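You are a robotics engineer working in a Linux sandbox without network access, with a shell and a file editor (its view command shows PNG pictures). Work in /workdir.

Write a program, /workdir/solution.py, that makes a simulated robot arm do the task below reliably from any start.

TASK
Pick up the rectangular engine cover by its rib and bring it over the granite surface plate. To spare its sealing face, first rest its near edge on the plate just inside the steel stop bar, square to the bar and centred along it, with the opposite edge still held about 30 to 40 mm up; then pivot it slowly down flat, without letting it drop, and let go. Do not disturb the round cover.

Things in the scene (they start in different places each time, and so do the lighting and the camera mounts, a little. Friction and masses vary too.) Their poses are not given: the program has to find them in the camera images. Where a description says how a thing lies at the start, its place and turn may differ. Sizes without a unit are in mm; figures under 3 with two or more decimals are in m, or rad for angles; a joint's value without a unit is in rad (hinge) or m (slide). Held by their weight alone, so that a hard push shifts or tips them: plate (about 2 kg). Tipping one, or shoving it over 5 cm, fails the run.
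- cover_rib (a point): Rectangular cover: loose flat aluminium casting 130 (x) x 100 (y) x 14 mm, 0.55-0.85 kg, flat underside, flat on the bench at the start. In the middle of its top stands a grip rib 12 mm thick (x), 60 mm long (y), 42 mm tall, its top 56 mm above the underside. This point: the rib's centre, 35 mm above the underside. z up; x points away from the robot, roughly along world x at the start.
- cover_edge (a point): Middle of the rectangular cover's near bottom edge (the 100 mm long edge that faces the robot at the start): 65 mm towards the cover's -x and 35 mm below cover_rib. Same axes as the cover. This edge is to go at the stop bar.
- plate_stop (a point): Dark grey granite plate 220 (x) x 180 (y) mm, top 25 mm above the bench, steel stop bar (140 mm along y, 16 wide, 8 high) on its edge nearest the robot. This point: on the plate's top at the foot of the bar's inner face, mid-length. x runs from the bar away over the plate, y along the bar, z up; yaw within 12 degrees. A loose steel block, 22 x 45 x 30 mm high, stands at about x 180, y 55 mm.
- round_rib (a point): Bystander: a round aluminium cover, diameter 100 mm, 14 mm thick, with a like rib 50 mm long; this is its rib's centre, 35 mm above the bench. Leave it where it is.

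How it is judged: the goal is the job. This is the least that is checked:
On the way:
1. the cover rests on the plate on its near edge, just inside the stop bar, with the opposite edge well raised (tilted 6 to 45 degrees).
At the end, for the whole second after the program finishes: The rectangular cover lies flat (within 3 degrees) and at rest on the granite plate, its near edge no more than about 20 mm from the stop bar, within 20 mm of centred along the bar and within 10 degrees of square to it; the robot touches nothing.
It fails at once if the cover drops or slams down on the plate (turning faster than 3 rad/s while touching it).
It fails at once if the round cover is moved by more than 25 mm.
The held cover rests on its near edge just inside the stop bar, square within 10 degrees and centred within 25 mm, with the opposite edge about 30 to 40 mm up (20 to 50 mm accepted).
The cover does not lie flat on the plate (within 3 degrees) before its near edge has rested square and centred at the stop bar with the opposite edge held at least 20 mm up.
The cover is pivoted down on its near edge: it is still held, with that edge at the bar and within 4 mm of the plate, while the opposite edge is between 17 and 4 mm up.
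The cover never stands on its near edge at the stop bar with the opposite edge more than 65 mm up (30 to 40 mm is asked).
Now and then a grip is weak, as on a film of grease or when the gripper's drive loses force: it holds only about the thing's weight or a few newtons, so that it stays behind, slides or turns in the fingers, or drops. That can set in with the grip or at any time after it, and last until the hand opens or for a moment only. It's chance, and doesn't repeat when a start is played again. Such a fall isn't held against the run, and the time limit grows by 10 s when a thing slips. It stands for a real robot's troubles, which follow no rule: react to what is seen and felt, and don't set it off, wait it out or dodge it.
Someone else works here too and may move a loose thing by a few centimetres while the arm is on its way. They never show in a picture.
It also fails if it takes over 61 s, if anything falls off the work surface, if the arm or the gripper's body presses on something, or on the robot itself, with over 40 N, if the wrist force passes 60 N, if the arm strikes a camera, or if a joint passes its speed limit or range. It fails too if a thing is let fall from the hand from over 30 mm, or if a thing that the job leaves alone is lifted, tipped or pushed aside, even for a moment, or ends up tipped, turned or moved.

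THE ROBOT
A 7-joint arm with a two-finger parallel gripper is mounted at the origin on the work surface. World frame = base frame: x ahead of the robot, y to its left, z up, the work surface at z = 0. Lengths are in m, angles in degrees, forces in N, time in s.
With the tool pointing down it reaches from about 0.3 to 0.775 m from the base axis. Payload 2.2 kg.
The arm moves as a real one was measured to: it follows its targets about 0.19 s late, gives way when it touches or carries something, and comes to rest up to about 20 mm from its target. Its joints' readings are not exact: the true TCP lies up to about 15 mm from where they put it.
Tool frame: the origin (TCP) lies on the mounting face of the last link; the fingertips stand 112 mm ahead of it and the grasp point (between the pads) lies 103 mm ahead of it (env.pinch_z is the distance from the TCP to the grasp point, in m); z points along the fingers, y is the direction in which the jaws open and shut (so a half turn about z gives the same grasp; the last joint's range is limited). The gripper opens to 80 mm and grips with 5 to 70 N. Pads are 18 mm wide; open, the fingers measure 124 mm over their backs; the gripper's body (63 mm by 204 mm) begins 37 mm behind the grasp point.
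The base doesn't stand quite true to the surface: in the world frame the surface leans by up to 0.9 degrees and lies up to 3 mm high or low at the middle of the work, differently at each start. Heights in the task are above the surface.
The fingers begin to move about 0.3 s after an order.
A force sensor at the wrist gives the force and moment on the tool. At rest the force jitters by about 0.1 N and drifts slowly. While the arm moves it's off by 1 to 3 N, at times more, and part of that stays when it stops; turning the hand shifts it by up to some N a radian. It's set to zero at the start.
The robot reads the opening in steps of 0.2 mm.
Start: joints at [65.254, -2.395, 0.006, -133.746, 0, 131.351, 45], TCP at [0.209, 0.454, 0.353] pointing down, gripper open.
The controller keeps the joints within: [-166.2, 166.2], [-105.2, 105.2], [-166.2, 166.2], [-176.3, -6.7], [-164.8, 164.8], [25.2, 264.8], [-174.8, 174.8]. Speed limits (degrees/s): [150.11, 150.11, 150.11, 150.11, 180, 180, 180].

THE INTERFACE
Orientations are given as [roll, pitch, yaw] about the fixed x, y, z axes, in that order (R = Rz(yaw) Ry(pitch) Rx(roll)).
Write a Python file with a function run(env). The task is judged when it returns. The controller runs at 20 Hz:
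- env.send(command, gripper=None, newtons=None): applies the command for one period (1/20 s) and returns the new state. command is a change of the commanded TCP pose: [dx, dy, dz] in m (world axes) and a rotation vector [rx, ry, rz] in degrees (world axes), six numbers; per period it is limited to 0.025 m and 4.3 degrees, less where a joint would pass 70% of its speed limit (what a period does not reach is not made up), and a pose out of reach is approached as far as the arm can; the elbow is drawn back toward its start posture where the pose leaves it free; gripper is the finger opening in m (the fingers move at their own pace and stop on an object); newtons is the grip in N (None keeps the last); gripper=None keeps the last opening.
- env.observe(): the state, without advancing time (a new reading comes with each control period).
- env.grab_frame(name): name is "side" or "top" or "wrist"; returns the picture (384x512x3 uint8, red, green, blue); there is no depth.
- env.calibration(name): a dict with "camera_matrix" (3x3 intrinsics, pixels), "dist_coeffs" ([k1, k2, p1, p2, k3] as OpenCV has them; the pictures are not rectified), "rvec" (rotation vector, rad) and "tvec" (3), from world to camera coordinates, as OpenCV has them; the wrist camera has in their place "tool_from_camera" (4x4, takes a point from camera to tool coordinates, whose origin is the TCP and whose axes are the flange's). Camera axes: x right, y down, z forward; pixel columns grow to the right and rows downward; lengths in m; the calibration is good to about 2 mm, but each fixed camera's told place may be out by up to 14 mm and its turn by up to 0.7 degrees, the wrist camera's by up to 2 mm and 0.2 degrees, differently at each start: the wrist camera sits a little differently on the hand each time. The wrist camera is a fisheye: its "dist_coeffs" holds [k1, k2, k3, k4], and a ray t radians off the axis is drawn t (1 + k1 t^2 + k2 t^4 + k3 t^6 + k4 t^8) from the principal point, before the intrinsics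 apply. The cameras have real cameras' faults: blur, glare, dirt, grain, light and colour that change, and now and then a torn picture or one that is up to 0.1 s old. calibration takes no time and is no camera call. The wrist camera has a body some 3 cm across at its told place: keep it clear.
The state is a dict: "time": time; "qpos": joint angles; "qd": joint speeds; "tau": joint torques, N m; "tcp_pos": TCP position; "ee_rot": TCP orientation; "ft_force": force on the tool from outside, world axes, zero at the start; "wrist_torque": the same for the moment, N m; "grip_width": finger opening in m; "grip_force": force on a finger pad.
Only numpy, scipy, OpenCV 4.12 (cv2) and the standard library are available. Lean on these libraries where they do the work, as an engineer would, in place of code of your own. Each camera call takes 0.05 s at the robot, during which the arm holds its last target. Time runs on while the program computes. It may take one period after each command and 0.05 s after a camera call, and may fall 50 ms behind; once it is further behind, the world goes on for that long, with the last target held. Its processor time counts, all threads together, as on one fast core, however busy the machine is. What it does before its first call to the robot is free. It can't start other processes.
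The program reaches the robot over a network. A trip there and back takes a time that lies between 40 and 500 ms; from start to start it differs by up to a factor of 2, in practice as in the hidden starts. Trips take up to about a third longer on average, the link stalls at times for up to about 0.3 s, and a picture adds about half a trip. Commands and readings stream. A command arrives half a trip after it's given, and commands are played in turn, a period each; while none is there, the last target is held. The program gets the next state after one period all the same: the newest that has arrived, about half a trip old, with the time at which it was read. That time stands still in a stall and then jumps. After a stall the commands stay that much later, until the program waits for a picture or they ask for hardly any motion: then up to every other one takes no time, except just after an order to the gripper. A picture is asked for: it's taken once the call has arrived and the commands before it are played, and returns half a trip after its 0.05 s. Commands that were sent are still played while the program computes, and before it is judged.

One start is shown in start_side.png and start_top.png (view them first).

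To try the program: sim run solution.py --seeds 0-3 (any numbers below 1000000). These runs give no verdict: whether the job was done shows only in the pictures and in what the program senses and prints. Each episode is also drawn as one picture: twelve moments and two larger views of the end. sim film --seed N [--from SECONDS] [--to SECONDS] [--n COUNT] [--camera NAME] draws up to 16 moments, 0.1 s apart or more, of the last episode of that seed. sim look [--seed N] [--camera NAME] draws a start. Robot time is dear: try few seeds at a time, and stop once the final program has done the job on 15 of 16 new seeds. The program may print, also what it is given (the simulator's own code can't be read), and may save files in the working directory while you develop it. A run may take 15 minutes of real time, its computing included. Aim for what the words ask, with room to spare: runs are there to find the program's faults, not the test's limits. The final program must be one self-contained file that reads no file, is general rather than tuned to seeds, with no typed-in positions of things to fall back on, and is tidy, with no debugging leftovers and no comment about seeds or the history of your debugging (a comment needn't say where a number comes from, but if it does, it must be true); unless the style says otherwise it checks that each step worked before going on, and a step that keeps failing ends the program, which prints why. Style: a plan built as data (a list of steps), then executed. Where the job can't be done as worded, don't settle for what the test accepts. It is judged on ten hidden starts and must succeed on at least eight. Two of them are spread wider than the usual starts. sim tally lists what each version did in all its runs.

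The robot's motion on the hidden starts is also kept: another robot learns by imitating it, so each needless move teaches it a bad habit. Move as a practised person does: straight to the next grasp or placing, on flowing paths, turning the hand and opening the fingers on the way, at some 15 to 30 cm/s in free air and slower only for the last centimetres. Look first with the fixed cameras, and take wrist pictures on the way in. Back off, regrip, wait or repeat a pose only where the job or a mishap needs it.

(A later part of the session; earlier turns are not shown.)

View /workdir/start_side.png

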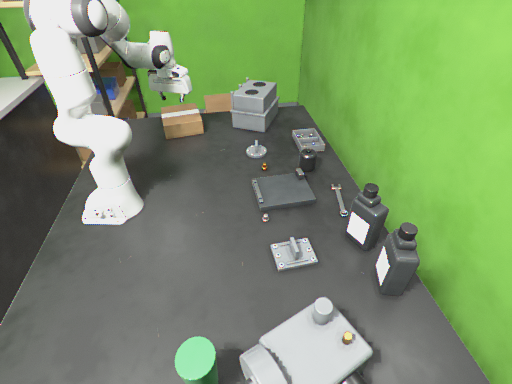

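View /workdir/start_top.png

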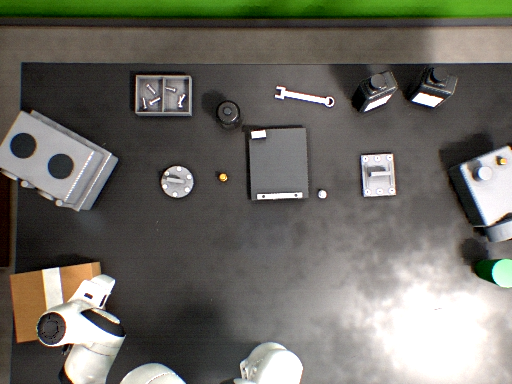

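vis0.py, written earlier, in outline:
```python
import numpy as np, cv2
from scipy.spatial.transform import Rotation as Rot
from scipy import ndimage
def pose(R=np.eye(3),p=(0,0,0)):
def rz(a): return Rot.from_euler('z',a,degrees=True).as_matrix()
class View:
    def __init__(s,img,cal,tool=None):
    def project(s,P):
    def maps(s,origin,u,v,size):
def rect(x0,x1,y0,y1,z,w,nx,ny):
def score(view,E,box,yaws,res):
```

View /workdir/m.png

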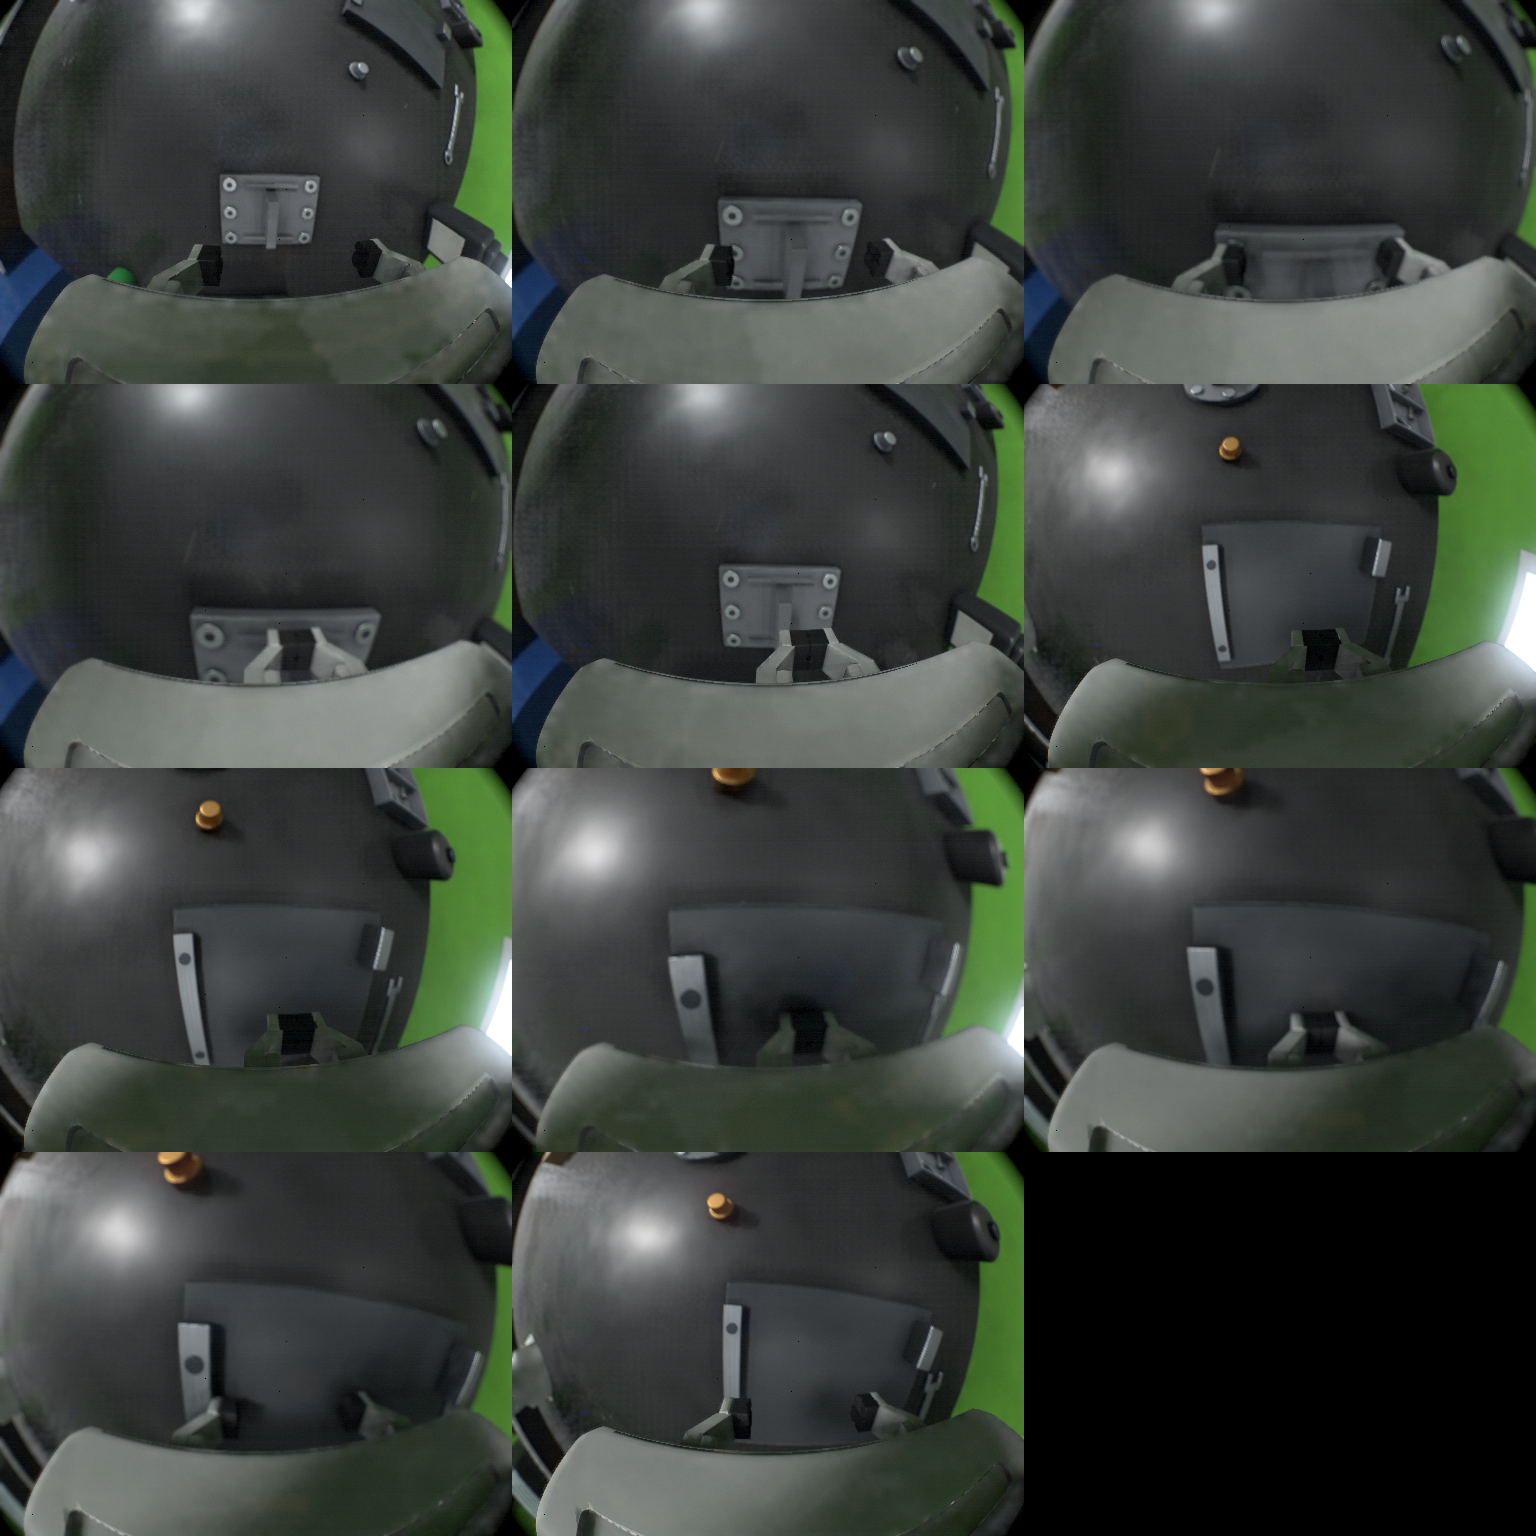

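```bash
cd /workdir; cat > v3.py <<'E'
from vis0 import *
import pickle
d=pickle.load(open('data/p1_143557.pkl','rb'))
tp=lambda s:pose(Rot.from_euler('xyz',s['ee_rot'],degrees=True).as_matrix(),s['tcp_pos'])
r=[]
for i,E,c,z,ext in((0,COVER,d['c'],.014,(-.09,-.09,.00025)),(1,COVER,d['c'],.014,(-.09,-.09,.00025)),(5,PLATE,d['p'],.033,(-.05,-.15,.0004)),(6,PLATE,d['p'],.025,(-.05,-.15,.0004))):
    im,a,b,_=d['pics'][i]; v=View(im,d['cal']['wrist'],tp(b))
    box=(c[0]-.06,c[0]+.06,c[1]-.06,c[1]+.06);yaws=c[2]+np.arange(-6,7,1.)
    p=peaks(score(v,E,box,yaws,.0015),box,yaws,.0015)[0];print(p)
    R=rz(p[2]);o=np.array([p[0],p[1],z])+R@[ext[0],ext[1],0];res=ext[2]
    mx,my=v.maps(o,R[:,0]*res,R[:,1]*res,(750,750))
    g=cv2.remap(im,mx,my,cv2.INTER_CUBIC)[...,::-1]
    g=cv2.normalize(np.clip(g,30,150),None,0,255,cv2.NORM_MINMAX)
    for k in np.arange(-.2,.3,.01):
        u=int((k-ext[0])/res);w=int((k-ext[1])/res)
        for q in np.arange(-.2,.3,.01):
            cv2.circle(g,(u,int((q-ext[1])/res)),1,(0,0,255) if abs(k)<1e-6 or abs(q)<1e-6 else (0,255,0),-1)
    r.append(g)
cv2.imwrite('m.png',np.vstack([np.hstack(r[:2]),np.hstack(r[2:])]))
E
python3 v3.py
```

View /workdir/m.png

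View /workdir/pics/film_21_1.png

```text
[ 0.5145     -0.4195     19.          0.60841614]
[ 0.5145     -0.415      20.          0.45738629]
[ 0.5365     -0.004      -1.          0.53257215]
[ 5.36500000e-01  5.00000000e-04 -2.00000000e+00  5.35367131e-01]
```

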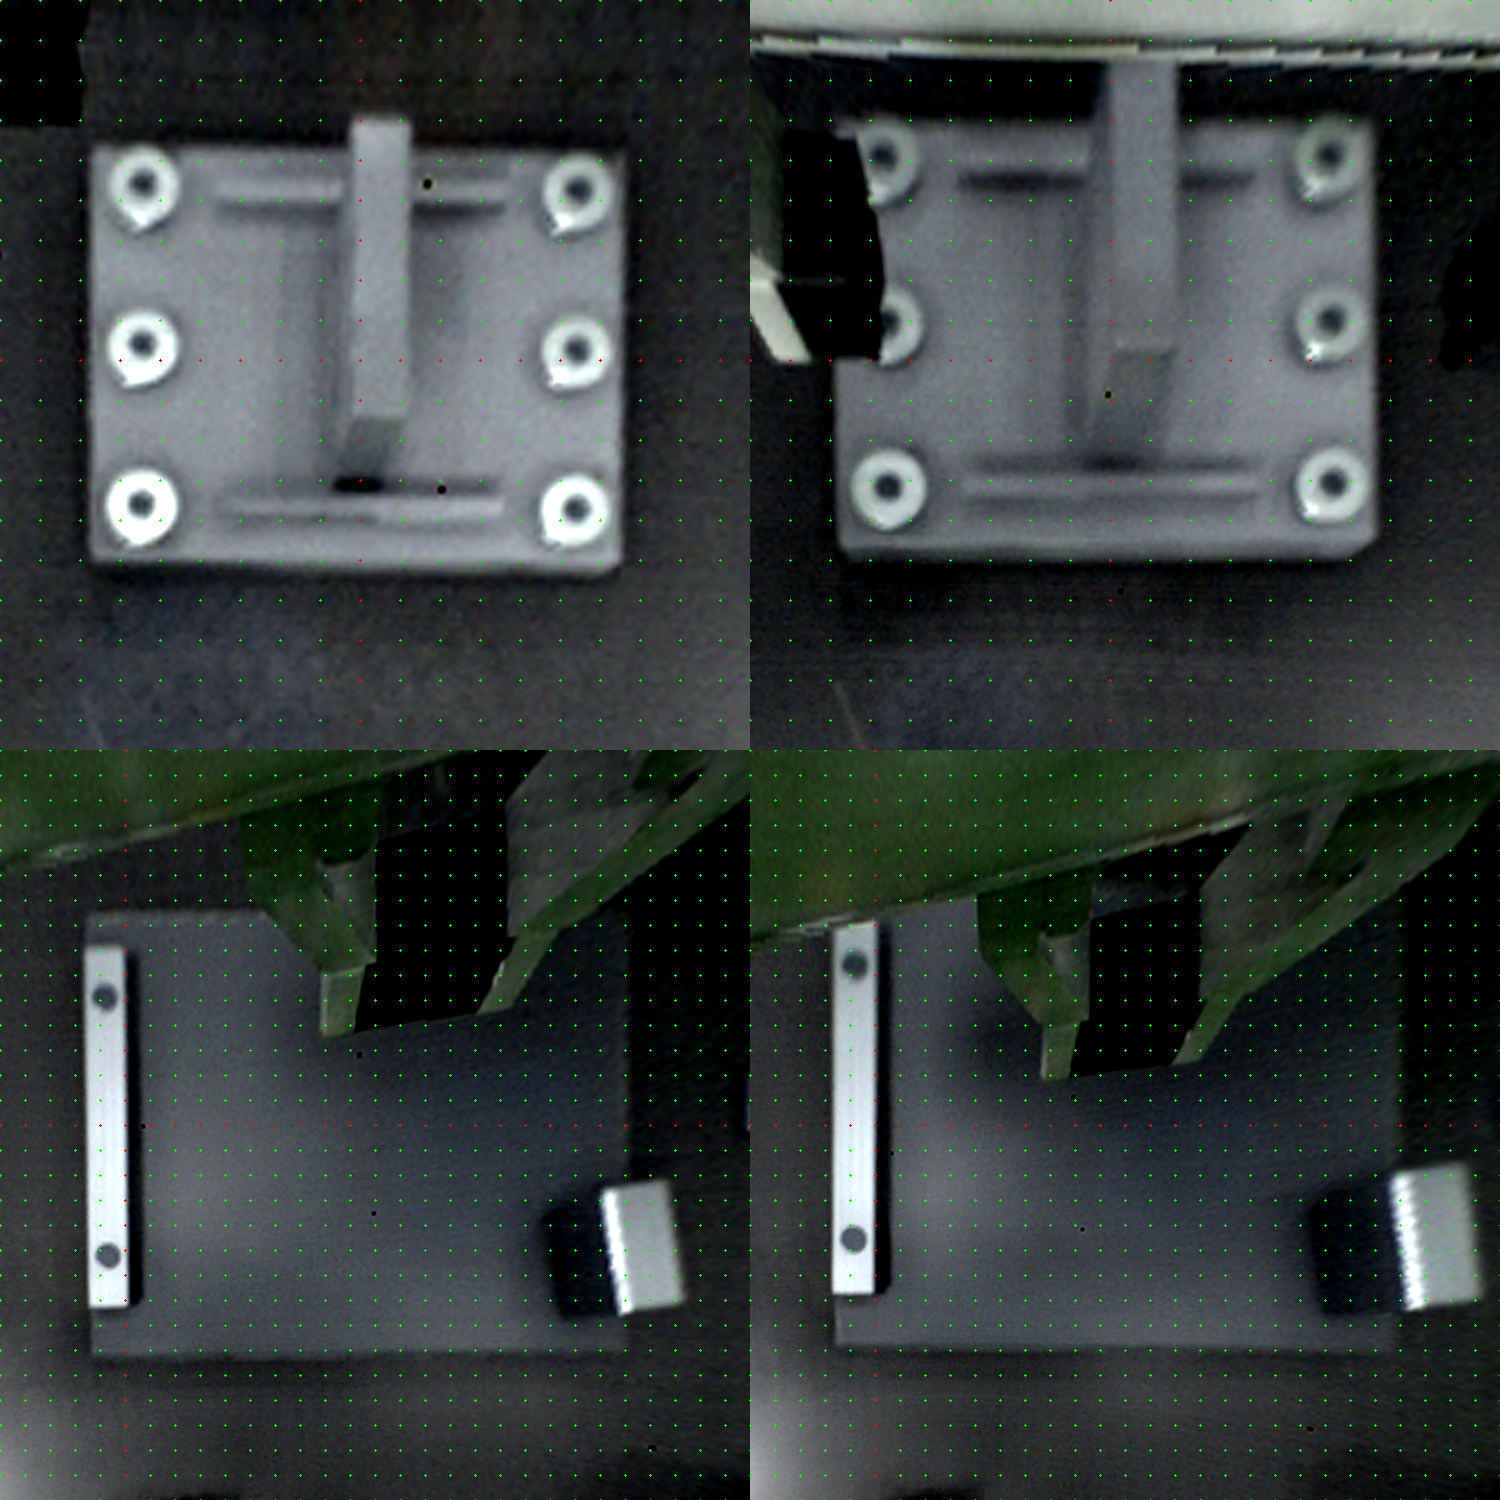

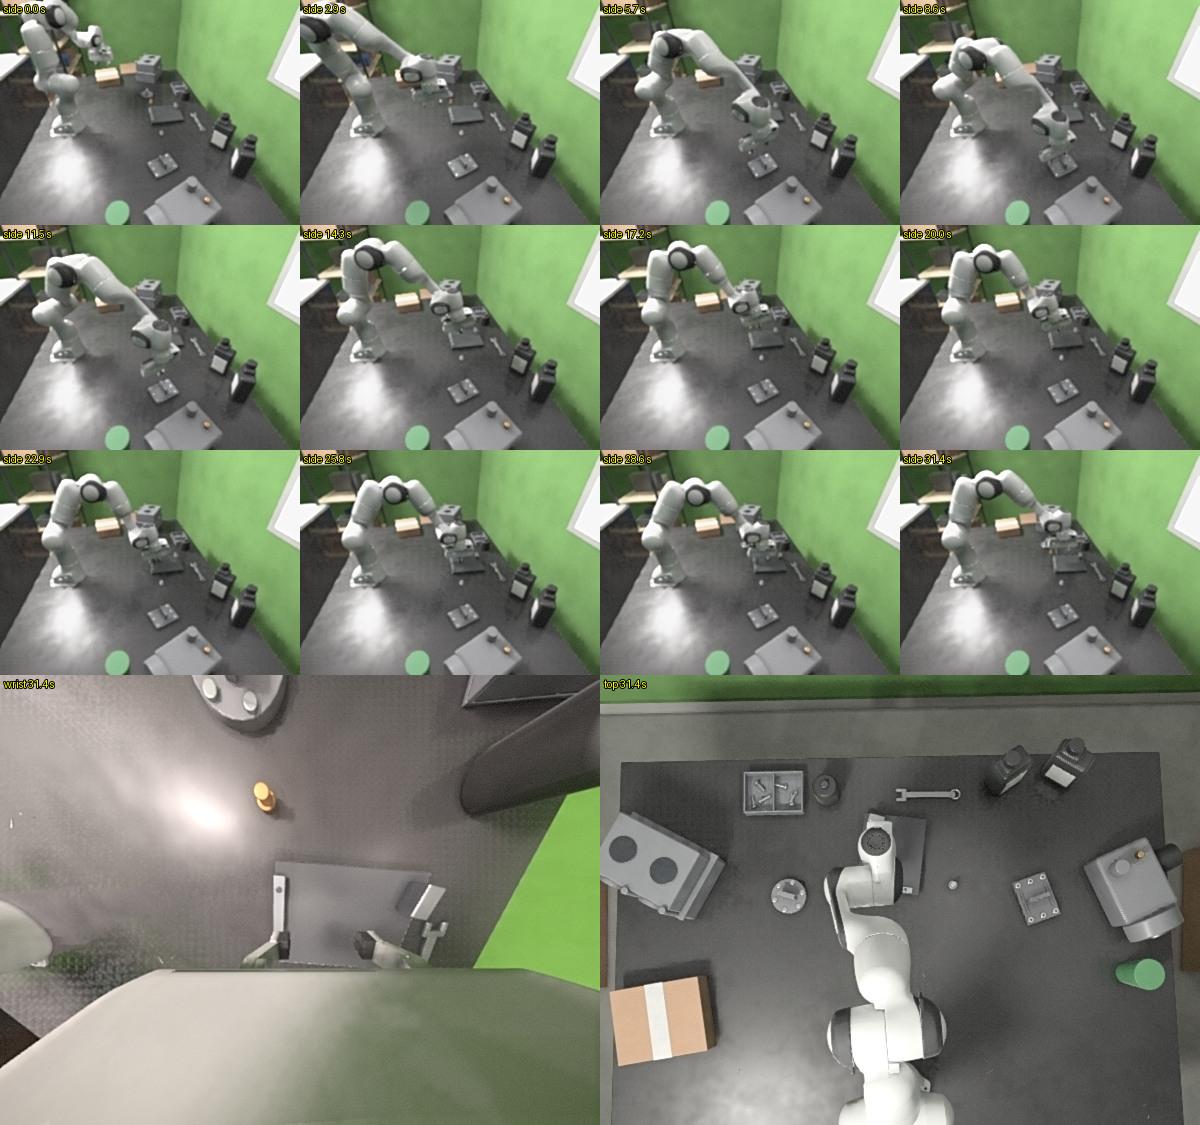

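```bash
cd /workdir; cat > part_vision.py <<'E'
"""Set the rectangular engine cover down on the granite plate: near edge first, then pivoted flat.

The fixed cameras find the cover and the plate roughly. The wrist camera then fits their edge
models on the way in, and the wrist force tells when the edge has landed and when the cover is flat.
PLAN, at the end of the file, lists the steps; run() executes it.

Units are m, degrees, N and s. Poses are 4x4 matrices. The cover's frame is at the middle of its
underside, the plate's at the foot of the stop bar's inner face.
"""
from collections import deque, namedtuple

import cv2
import numpy as np
from scipy import ndimage
from scipy.interpolate import BSpline
from scipy.spatial.transform import Rotation

# ---------------------------------------------------------------------------------------------
# Geometry
# ---------------------------------------------------------------------------------------------

inv = np.linalg.inv
norm = np.linalg.norm


def pose(xyz=(0, 0, 0), rpy=(0, 0, 0)):
    T = np.eye(4)
    T[:3, :3] = Rotation.from_euler("xyz", rpy, degrees=True).as_matrix()
    T[:3, 3] = xyz
    return T


def moved(T, step):
    """T shifted by step[:3] and turned about its origin by the rotation vector step[3:]."""
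    out = T.copy()
    out[:3, :3] = Rotation.from_rotvec(step[3:], degrees=True).as_matrix() @ T[:3, :3]
    out[:3, 3] += step[:3]
    return out


def difference(A, B):
    """The step for which moved(B, step) is A."""
    turn = Rotation.from_matrix(A[:3, :3] @ B[:3, :3].T).as_rotvec(degrees=True)
    return np.r_[A[:3, 3] - B[:3, 3], turn]


def angles(T):
    return Rotation.from_matrix(T[:3, :3]).as_euler("xyz", degrees=True)


def apply(T, points):
    return points @ T[:3, :3].T + T[:3, 3]


def box(x0, x1, y0, y1, z0, z1):
    """Lower and upper corner of a box given in mm."""
    return np.array([[x0, y0, z0], [x1, y1, z1]]) / 1000


def hidden(eye, points, boxes):
    """Which of the points have one of the boxes between them and the eye."""
    rays = points - eye
    reciprocal = 1 / np.where(np.abs(rays) < 1e-9, 1e-9, rays).T
    result = np.zeros(len(points), bool)
    for low, high in boxes:
        a, b = (low - eye)[:, None] * reciprocal, (high - eye)[:, None] * reciprocal
        enter, leave = np.minimum(a, b).max(0), np.maximum(a, b).min(0)
        result |= (enter < leave) & (enter < 1) & (leave > 0)
    return result


# ---------------------------------------------------------------------------------------------
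# Models of the things
# ---------------------------------------------------------------------------------------------

# A short stretch of an edge. `sign` is +1 if the picture is brighter on the outer side, -1 if it
# is darker there, 0 if it may be either.
Piece = namedtuple("Piece", "points outward sign weight")
# What the coarse search looks for at a height z: an edge across an axis (0, 1) or a bright SPOT.
Mark = namedtuple("Mark", "z kind xy weight")
SPOT = 2


def outline(solid, level, length):
    """Cuts the lower (0) or upper (1) outline of a box: yields (axis, side, start, end)."""
    for axis in (0, 1):
        span = solid[:, 1 - axis]
        cuts = np.linspace(*span, max(1, round((span[1] - span[0]) / length)) + 1)
        for side in (0, 1):
            ends = np.full((len(cuts), 3), solid[level, 2])
            ends[:, axis], ends[:, 1 - axis] = solid[side, axis], cuts
            for start, end in zip(ends, ends[1:]):
                yield axis, 2 * side - 1, start, end


def box_pieces(solid, level, weight=1.0, length=0.017):
    return [Piece(np.linspace(a, b, 9)[1:-1], np.tile(side * np.eye(3)[axis], (7, 1)), 0, weight)
            for axis, side, a, b in outline(solid, level, length)]


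def circle_pieces(centre, radius, sign, weight=1.0):
    pieces = []
    for quarter in range(4):
        a = np.radians(90 * quarter + np.linspace(-35, 35, 7))
        outward = np.c_[np.cos(a), np.sin(a), 0 * a]
        pieces.append(Piece(np.array(centre) + radius * outward, outward, sign, weight))
    return pieces


def box_marks(solid, weight=1.0, axes=(0, 1)):
    return [Mark(a[2], axis, (a + b)[:2] / 2, weight)
            for axis, _, a, b in outline(solid, 1, 0.045) if axis in axes]


class Model:
    def __init__(self, solids, pieces, marks):
        self.solids, self.marks = solids, marks
        self.points, self.outward, self.sign, self.weight = map(np.array, zip(*pieces))


def cover_model():
    slab, rib = box(-65, 65, -50, 50, 0, 14), box(-6, 6, -30, 30, 14, 56)
    bosses = [(x, y, 0.018) for x in (-0.052, 0.052) for y in (-0.038, 0, 0.038)]
    pieces = box_pieces(slab, 1, 0.7) + box_pieces(slab, 0, 0.3) + box_pieces(rib, 1, 0.5)
    for centre in bosses:
        pieces += circle_pieces(centre, 0.008, -1, 0.5) + circle_pieces(centre, 0.0035, 1)
    marks = box_marks(slab) + box_marks(rib, 0.5, axes=(0,))
    marks += [Mark(0.014, SPOT, np.array(centre[:2]), 0.5) for centre in bosses]
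    return Model([slab, rib], pieces, marks)


def plate_model():
    slab, bar = box(-16, 204, -90, 90, -25, 0), box(-16, 0, -70, 70, 0, 8)
    pieces = box_pieces(slab, 1, 0.6, 0.025) + box_pieces(bar, 1)
    for y in (-0.05, 0.05):
        pieces += circle_pieces((-0.008, y, 0.0085), 0.0048, 1)
    return Model([slab, bar], pieces, box_marks(slab) + box_marks(bar, 1.3, axes=(0,)))


def hand_solids(opening):
    """The gripper's body and fingers as the wrist camera sees them, in the tool's frame."""
    half = 500 * opening
    solids = [box(-17, 17, -104, 104, 0, 67)]
    for thickness, z0, z1 in ((30, 60, 88), (22, 88, 100), (15, 100, 114)):
        solids += [box(-12, 12, half - 1, half + thickness, z0, z1),
                   box(-12, 12, -half - thickness, 1 - half, z0, z1)]
    return solids


COVER, PLATE = cover_model(), plate_model()
PLATE_TOP = 0.025


# ---------------------------------------------------------------------------------------------
# Vision
# ---------------------------------------------------------------------------------------------

class View:
    """A picture with its camera. A wrist picture also needs the tool's pose."""

    def __init__(self, image, calibration, tool=None):
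        self.K = np.array(calibration["camera_matrix"], float)
        self.D = np.array(calibration["dist_coeffs"], float)
        self.tool = tool
        if tool is None:
            self.lens = cv2
            self.extrinsic = pose(calibration["tvec"])
            self.extrinsic[:3, :3] = cv2.Rodrigues(np.array(calibration["rvec"], float))[0]
        else:
            self.lens = cv2.fisheye
            self.extrinsic = inv(tool @ np.array(calibration["tool_from_camera"]))
        self.gray = cv2.log(cv2.cvtColor(image.astype(np.float32), cv2.COLOR_RGB2GRAY) + 20)
        self.clear = np.ones_like(self.gray)

    def project(self, T, points):
        """Pixels of points given in the frame T."""
        ahead = apply(self.extrinsic @ T, points.reshape(-1, 1, 3))
        pixels = self.lens.projectPoints(ahead, np.zeros(3), np.zeros(3), self.K, self.D)[0]
        return pixels.reshape(*points.shape[:-1], 2)

    def mask(self, T, solids):
        """Leaves out the part of a wrist picture that is taken up by solids in the frame T."""
        height, width = self.gray.shape
        pixels = np.mgrid[2:width:5, 2:height:5].T.astype(float)
        offsets = (pixels.reshape(-1, 2) - self.K[:2, 2]) / self.K[0, 0]
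        radius = norm(offsets, axis=1, keepdims=True) + 1e-9
        t = np.linspace(0, 1.6, 50)
        angle = np.interp(radius, t * np.polyval([*self.D[::-1], 1], t * t), t)
        camera = inv(self.extrinsic @ T)
        far = apply(camera, np.c_[np.sin(angle) * offsets / radius, np.cos(angle)])
        free = ~hidden(camera[:3, 3], far, solids) & (angle[:, 0] < 1.25)
        free = cv2.resize(free.reshape(pixels.shape[:2]).astype(np.float32), None, fx=5, fy=5)
        self.clear *= free[:height, :width] > 0.9

    def from_above(self, corner, cell, size):
        """The picture and its mask on a level grid that starts at a world point."""
        R, t = self.extrinsic[:3, :3], self.extrinsic[:3, 3]
        rays = np.c_[R[:, :2] * cell, R @ corner + t]
        maps = self.lens.initUndistortRectifyMap(self.K, self.D, inv(rays), np.eye(3), size, cv2.CV_32FC1)
        gray = cv2.remap(self.gray, *maps, cv2.INTER_LINEAR, borderMode=cv2.BORDER_REPLICATE)
        return gray, cv2.remap(self.clear, *maps, cv2.INTER_NEAREST)


def edge_response(gx, gy, direction, length):
    """How clearly a straight edge of some cells' length runs across `direction` at each cell."""
    c, s = np.float32([np.cos(np.radians(direction)), np.sin(np.radians(direction))])
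    across, along = gx * c + gy * s, np.abs(gy * c - gx * s)
    signed = across - np.clip(across, -along, along)
    u, v = np.mgrid[-(length // 2):length // 2 + 1, -(length // 2):length // 2 + 1][::-1]
    line = np.maximum(0, 1 - np.abs(u * c + v * s)) * (np.abs(v * c - u * s) <= length / 2)
    return np.abs(cv2.filter2D(signed, -1, np.float32(line / line.sum())))


class Search:
    """Scores a model lying level at height z for a grid of places and yaws."""

    def __init__(self, model, low, high, z, yaws, cell=0.004):
        self.model, self.low, self.z, self.yaws, self.cell = model, np.array(low), z, yaws, cell
        self.size = np.round((np.array(high) - low) / cell).astype(int) + 1

    def scores(self, view):
        marks, cell, (nx, ny) = self.model.marks, self.cell, self.size
        turns = Rotation.from_euler("z", self.yaws[:, None], degrees=True).as_matrix()[:, :2, :2]
        offsets = np.round(turns @ np.array([m.xy for m in marks]).T / cell).astype(int)
        first = offsets.min((0, 2)) - 6
        size = tuple(int(n) for n in self.size + offsets.max((0, 2)) + 6 - first)
        layers, responses = {}, {}
        for z in {m.z for m in marks}:
            gray, clear = view.from_above(np.r_[self.low + first * cell, self.z + z], cell, size)
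            gray = cv2.GaussianBlur(gray, (0, 0), 0.6)
            gx, gy = cv2.Sobel(gray, -1, 1, 0), cv2.Sobel(gray, -1, 0, 1)
            slope = cv2.magnitude(gx, gy)
            floor = 0.5 * cv2.blur(slope, (11, 11)) + 0.04
            layers[z] = gx * clear / (slope + floor), gy * clear / (slope + floor)
            peak = 4 * (cv2.GaussianBlur(gray, (0, 0), 0.004 / cell) - cv2.GaussianBlur(gray, (0, 0), 0.009 / cell))
            responses[z, None] = clear * peak / (np.abs(peak) + floor)
        scores = np.zeros((len(self.yaws), ny, nx), np.float32)
        for score, yaw, places in zip(scores, self.yaws, offsets):
            for mark, (i, j) in zip(marks, places.T - first):
                key = mark.z, None if mark.kind == SPOT else 8 * round(yaw / 8) + 90 * mark.kind
                if key not in responses:
                    responses[key] = edge_response(*layers[mark.z], key[1], round(0.04 / cell))
                score += mark.weight * responses[key][j:j + ny, i:i + nx]
        return scores / sum(m.weight for m in marks)

    def places(self):
        j, i = np.mgrid[:self.size[1], :self.size[0]]
        return np.dstack([self.low[0] + i * self.cell, self.low[1] + j * self.cell, np.full(i.shape, self.z)])

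    def best(self, scores):
        """(x, y, yaw) and the score of the highest peak."""
        k, j, i = np.unravel_index(scores.argmax(), scores.shape)
        return np.r_[self.low + self.cell * np.array([i, j]), self.yaws[k]], scores[k, j, i]

    def pose(self, place):
        return pose((*place[:2], self.z), (0, 0, place[2]))


def find_from_afar(views, search, allowed=True):
    """Where the fixed cameras, which may disagree by a few cm, together see a model; or None."""
    scores = [search.scores(view) * allowed for view in views]
    votes = [np.maximum(s - 0.2, 0) ** 2 for s in scores]
    slack = (3, 11, 11)
    total = sum(ndimage.maximum_filter(v, slack) for v in votes) + 0.01 * sum(votes)
    if total.max() < 0.02:
        return None
    near = np.zeros(total.shape, bool)
    centre = np.unravel_index(total.argmax(), total.shape)
    near[tuple(slice(max(0, c - s // 2), c + s // 2 + 1) for c, s in zip(centre, slack))] = True
    places, weights = zip(*(search.best(v * near) for v in votes))
    return search.pose(np.average(places, axis=0, weights=weights))


def fit(view, model, start, spread, reaches=(6, 3)):
    """Fits a model's edges to a wrist picture.

    `spread` says how far the pose may be from `start`, along and about the model's own axes, and
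    `reaches` how many pixels away edges are sought in each round. Returns the pose and the share
    of the visible edges that the picture bears out.
    """
    def shifted(x):
        return start @ moved(np.eye(4), x * spread)

    x, support = np.zeros(6), 0.0
    gray = cv2.GaussianBlur(view.gray, (0, 0), 0.7)
    cores = [solid + [[0.0004], [-0.0004]] for solid in model.solids]
    for reach in reaches:
        T = shifted(x)
        pixels = view.project(T, model.points)
        seen = cv2.remap(view.clear, np.float32(pixels), None, cv2.INTER_NEAREST).min(1) > 0
        seen &= ~hidden(inv(view.extrinsic @ T)[:3, 3], model.points[:, 3], cores)
        if seen.sum() < 12:
            return start, 0.0
        points, outward, pixels = model.points[seen], model.outward[seen], pixels[seen]
        sign, weight = model.sign[seen, None], model.weight[seen]

        normal = np.gradient(pixels, axis=1)[..., ::-1] * [1, -1]
        normal /= norm(normal, axis=2, keepdims=True)
        normal *= np.sign(((view.project(T, points + 0.001 * outward) - pixels) * normal).sum(2, keepdims=True))
        offsets = np.arange(-reach - 1, reach + 1.1, 0.5)
        samples = pixels[:, :, None] + normal[:, :, None] * offsets[:, None]
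        profile = cv2.remap(gray, np.float32(samples.reshape(len(points), -1, 2)), None, cv2.INTER_LINEAR)
        slope = np.gradient(profile.reshape(samples.shape[:3]).mean(1), 0.5, axis=1)
        slope = np.where(sign == 0, np.abs(slope), np.maximum(sign * slope, 0))
        crest = (slope / (ndimage.maximum_filter1d(slope, 5, axis=1) + 1e-6)) ** 8
        strength = crest * slope / (slope + 0.015 + 0.3 * slope.max(1, keepdims=True))
        strength[:, [0, -1]] = 0

        nudged = [view.project(shifted(x + 0.01 * e), points[:, 3]) for e in np.eye(6)]
        J = np.array([((p - pixels[:, 3]) * normal[:, 3]).sum(1) for p in nudged]).T / 0.01
        step = np.zeros(6)
        for blur in np.geomspace(reach / 2, 0.8, 8):
            pull = strength ** 2 * np.exp(-0.5 * ((offsets - (J @ step)[:, None]) / blur) ** 2)
            total = pull.sum(1) + 1e-9
            w = weight * total / (total + 0.2) / blur ** 2
            step = np.linalg.solve(J.T * w @ J + np.eye(6), J.T * w @ (pull @ offsets / total) - x)
        x += step
        on_edge = np.abs(offsets - (J @ step)[:, None]) <= 0.6
        support = np.average((strength * on_edge).max(1) > 0.3, weights=weight)
    return shifted(x), support
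E
cat > t_geo.py <<'E'
from part_vision import *
import part_vision as pv, pickle,glob,time
np.set_printoptions(precision=3,suppress=True,linewidth=200)
for f in sorted(glob.glob('data/p0*')):
    d=pickle.load(open(f,'rb'));t=time.process_time()
    vs=[View(d[n][0],d['cal_'+n]) for n in('top','side')]
    sp=Search(PLATE,(.28,-.54),(.66,.54),PLATE_TOP,np.arange(-18,19,3.));P=find_from_afar(vs,sp)
    sc=Search(COVER,(.32,-.54),(.76,.54),0,np.arange(-55,56,5.));q=apply(inv(P),sc.places())
    C=find_from_afar(vs,sc,(np.abs(q[...,0]-.094)>.14)|(np.abs(q[...,1])>.12))
    t=time.process_time()-t
    print(f,C[:2,3],angles(C)[2].round(),P[:2,3],angles(P)[2].round(),round(t,2),[sc.best(sc.scores(v))[1].round(2) for v in vs])
E
python3 t_geo.py
cat > t_fit.py <<'E'
from part_vision import *
import pickle,time
np.set_printoptions(precision=2,suppress=True,linewidth=200)
def draw(v,im,items,k=3):
    g=cv2.resize((im[...,::-1]*(0.6+0.4*v.clear[...,None])).astype('u1'),None,fx=k,fy=k,interpolation=cv2.INTER_CUBIC)
    for m,T in items:
        ok=~hidden(inv(v.extrinsic@T)[:3,3],m.points[:,3],[s+[[.0004],[-.0004]] for s in m.solids])
        for p in v.project(T,m.points[ok][:,::3]).reshape(-1,2): cv2.circle(g,tuple(((p+.5)*k-.5).round().astype(int).tolist()),1,(0,0,255),-1)
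    return g
if __name__=='__main__':
  d=pickle.load(open('data/p1_143557.pkl','rb'));r=[]
  for i,m,c,z in [(i,COVER,d['c'],0) for i in (0,1,3,4)]+[(i,PLATE,d['p'],.025) for i in (5,6,7,10)]:
    im,a,b,_=d['pics'][i];t=time.process_time(); tool=pose(b['tcp_pos'],b['ee_rot']);v=View(im,d['cal']['wrist'],tool);v.mask(tool,hand_solids(b['grip_width']))
    t1=time.process_time()
    s=Search(m,c[:2]-.07,c[:2]+.07,z,c[2]+np.arange(-12,13,3.),.003);pl,sc=s.best(s.scores(v));t2=time.process_time()
    T,su=fit(v,m,s.pose(pl),np.array([.01,.01,.01,1.5,1.5,3]))
    print(i,pl,sc,T[:3,3]*1e3,angles(T),su,t1-t,t2-t1,time.process_time()-t2)
    r.append(draw(v,im,[(m,T)])[330:960,400:1350])
  cv2.imwrite('m.png',np.vstack([np.hstack(r[i:i+2]) for i in range(0,8,2)]))
E
python3 t_fit.py
```

View /workdir/m.png

```text
data/p0_104918.pkl [ 0.572 -0.041] -25.0 [0.405 0.217] -11.0 0.25 [np.float32(0.65), np.float32(0.54)]
data/p0_10497.pkl [0.436 0.404] -15.0 [0.476 0.124] -9.0 0.24 [np.float32(0.28), np.float32(0.43)]
data/p0_128583.pkl [0.482 0.046] -15.0 [ 0.387 -0.362] -9.0 0.23 [np.float32(0.69), np.float32(0.59)]
data/p0_143557.pkl [ 0.509 -0.4  ] 20.0 [0.525 0.011] -1.0 0.21 [np.float32(0.69), np.float32(0.63)]
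data/p0_14787.pkl [ 0.525 -0.054] -10.0 [ 0.528 -0.25 ] 9.0 0.22 [np.float32(0.53), np.float32(0.55)]
data/p0_169159.pkl [ 0.62  -0.299] -35.0 [0.519 0.026] 1.0 0.21 [np.float32(0.65), np.float32(0.61)]
data/p0_170765.pkl [0.64  0.124] -20.0 [ 0.489 -0.335] 6.0 0.24 [np.float32(0.68), np.float32(0.53)]
data/p0_190300.pkl [0.565 0.086] 2.0 [ 0.49  -0.394] 9.0 0.24 [np.float32(0.65), np.float32(0.53)]
data/p0_197585.pkl [ 0.569 -0.259] -3.0 [0.546 0.024] -9.0 0.23 [np.float32(0.62), np.float32(0.48)]
data/p0_22035.pkl [ 0.541 -0.074] 0.0 [ 0.459 -0.267] -12.0 0.24 [np.float32(0.68), np.float32(0.52)]
data/p0_25408.pkl [0.481 0.207] -35.0 [0.432 0.007] -3.0 0.24 [np.float32(0.65), np.float32(0.49)]
data/p0_279175.pkl [ 0.626 -0.241] 10.0 [ 0.478 -0.059] 6.0 0.22 [np.float32(0.55), np.float32(0.62)]
data/p0_280312.pkl [0.559 0.389] -15.0 [ 0.562 -0.242] -9.0 0.24 [np.float32(0.67), np.float32(0.5)]
data/p0_327407.pkl [0.612 0.099] -20.0 [ 0.36  -0.327] 9.0 0.25 [np.float32(0.66), np.float32(0.55)]
data/p0_414129.pkl [ 0.651 -0.048] -15.0 [0.541 0.199] -3.0 0.25 [np.float32(0.65), np.float32(0.59)]
data/p0_477273.pkl [0.435 0.277] 15.0 [ 0.474 -0.053] -3.0 0.24 [np.float32(0.7), np.float32(0.55)]
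data/p0_48009.pkl [0.596 0.11 ] 10.0 [ 0.425 -0.449] 9.0 0.22 [np.float32(0.66), np.float32(0.5)]
data/p0_52930.pkl [0.498 0.329] 0.0 [ 0.487 -0.005] 3.0 0.22 [np.float32(0.61), np.float32(0.46)]
data/p0_55212.pkl [0.608 0.295] -35.0 [ 0.491 -0.226] -9.0 0.24 [np.float32(0.67), np.float32(0.4)]
data/p0_57947.pkl [0.452 0.383] -25.0 [0.495 0.041] 3.0 0.24 [np.float32(0.5), np.float32(0.47)]
Traceback (most recent call last):
  File "/workdir/t_fit.py", line 13, in <module>
    im,a,b,_=d['pics'][i];t=time.process_time(); tool=pose(b['tcp_pos'],b['ee_rot']);v=View(im,d['cal']['wrist'],tool);v.mask(tool,hand_solids(b['grip_width']))
                                                                                                                       ~~~~~~^^^^^^^^^^^^^^^^^^^^^^^^^^^^^^^^^^^
  File "/workdir/part_vision.py", line 193, in mask
    self.clear *= free[:height, :width] > 0.9
ValueError: operands could not be broadcast together with shapes (384,512) (384,510) (384,512)
```

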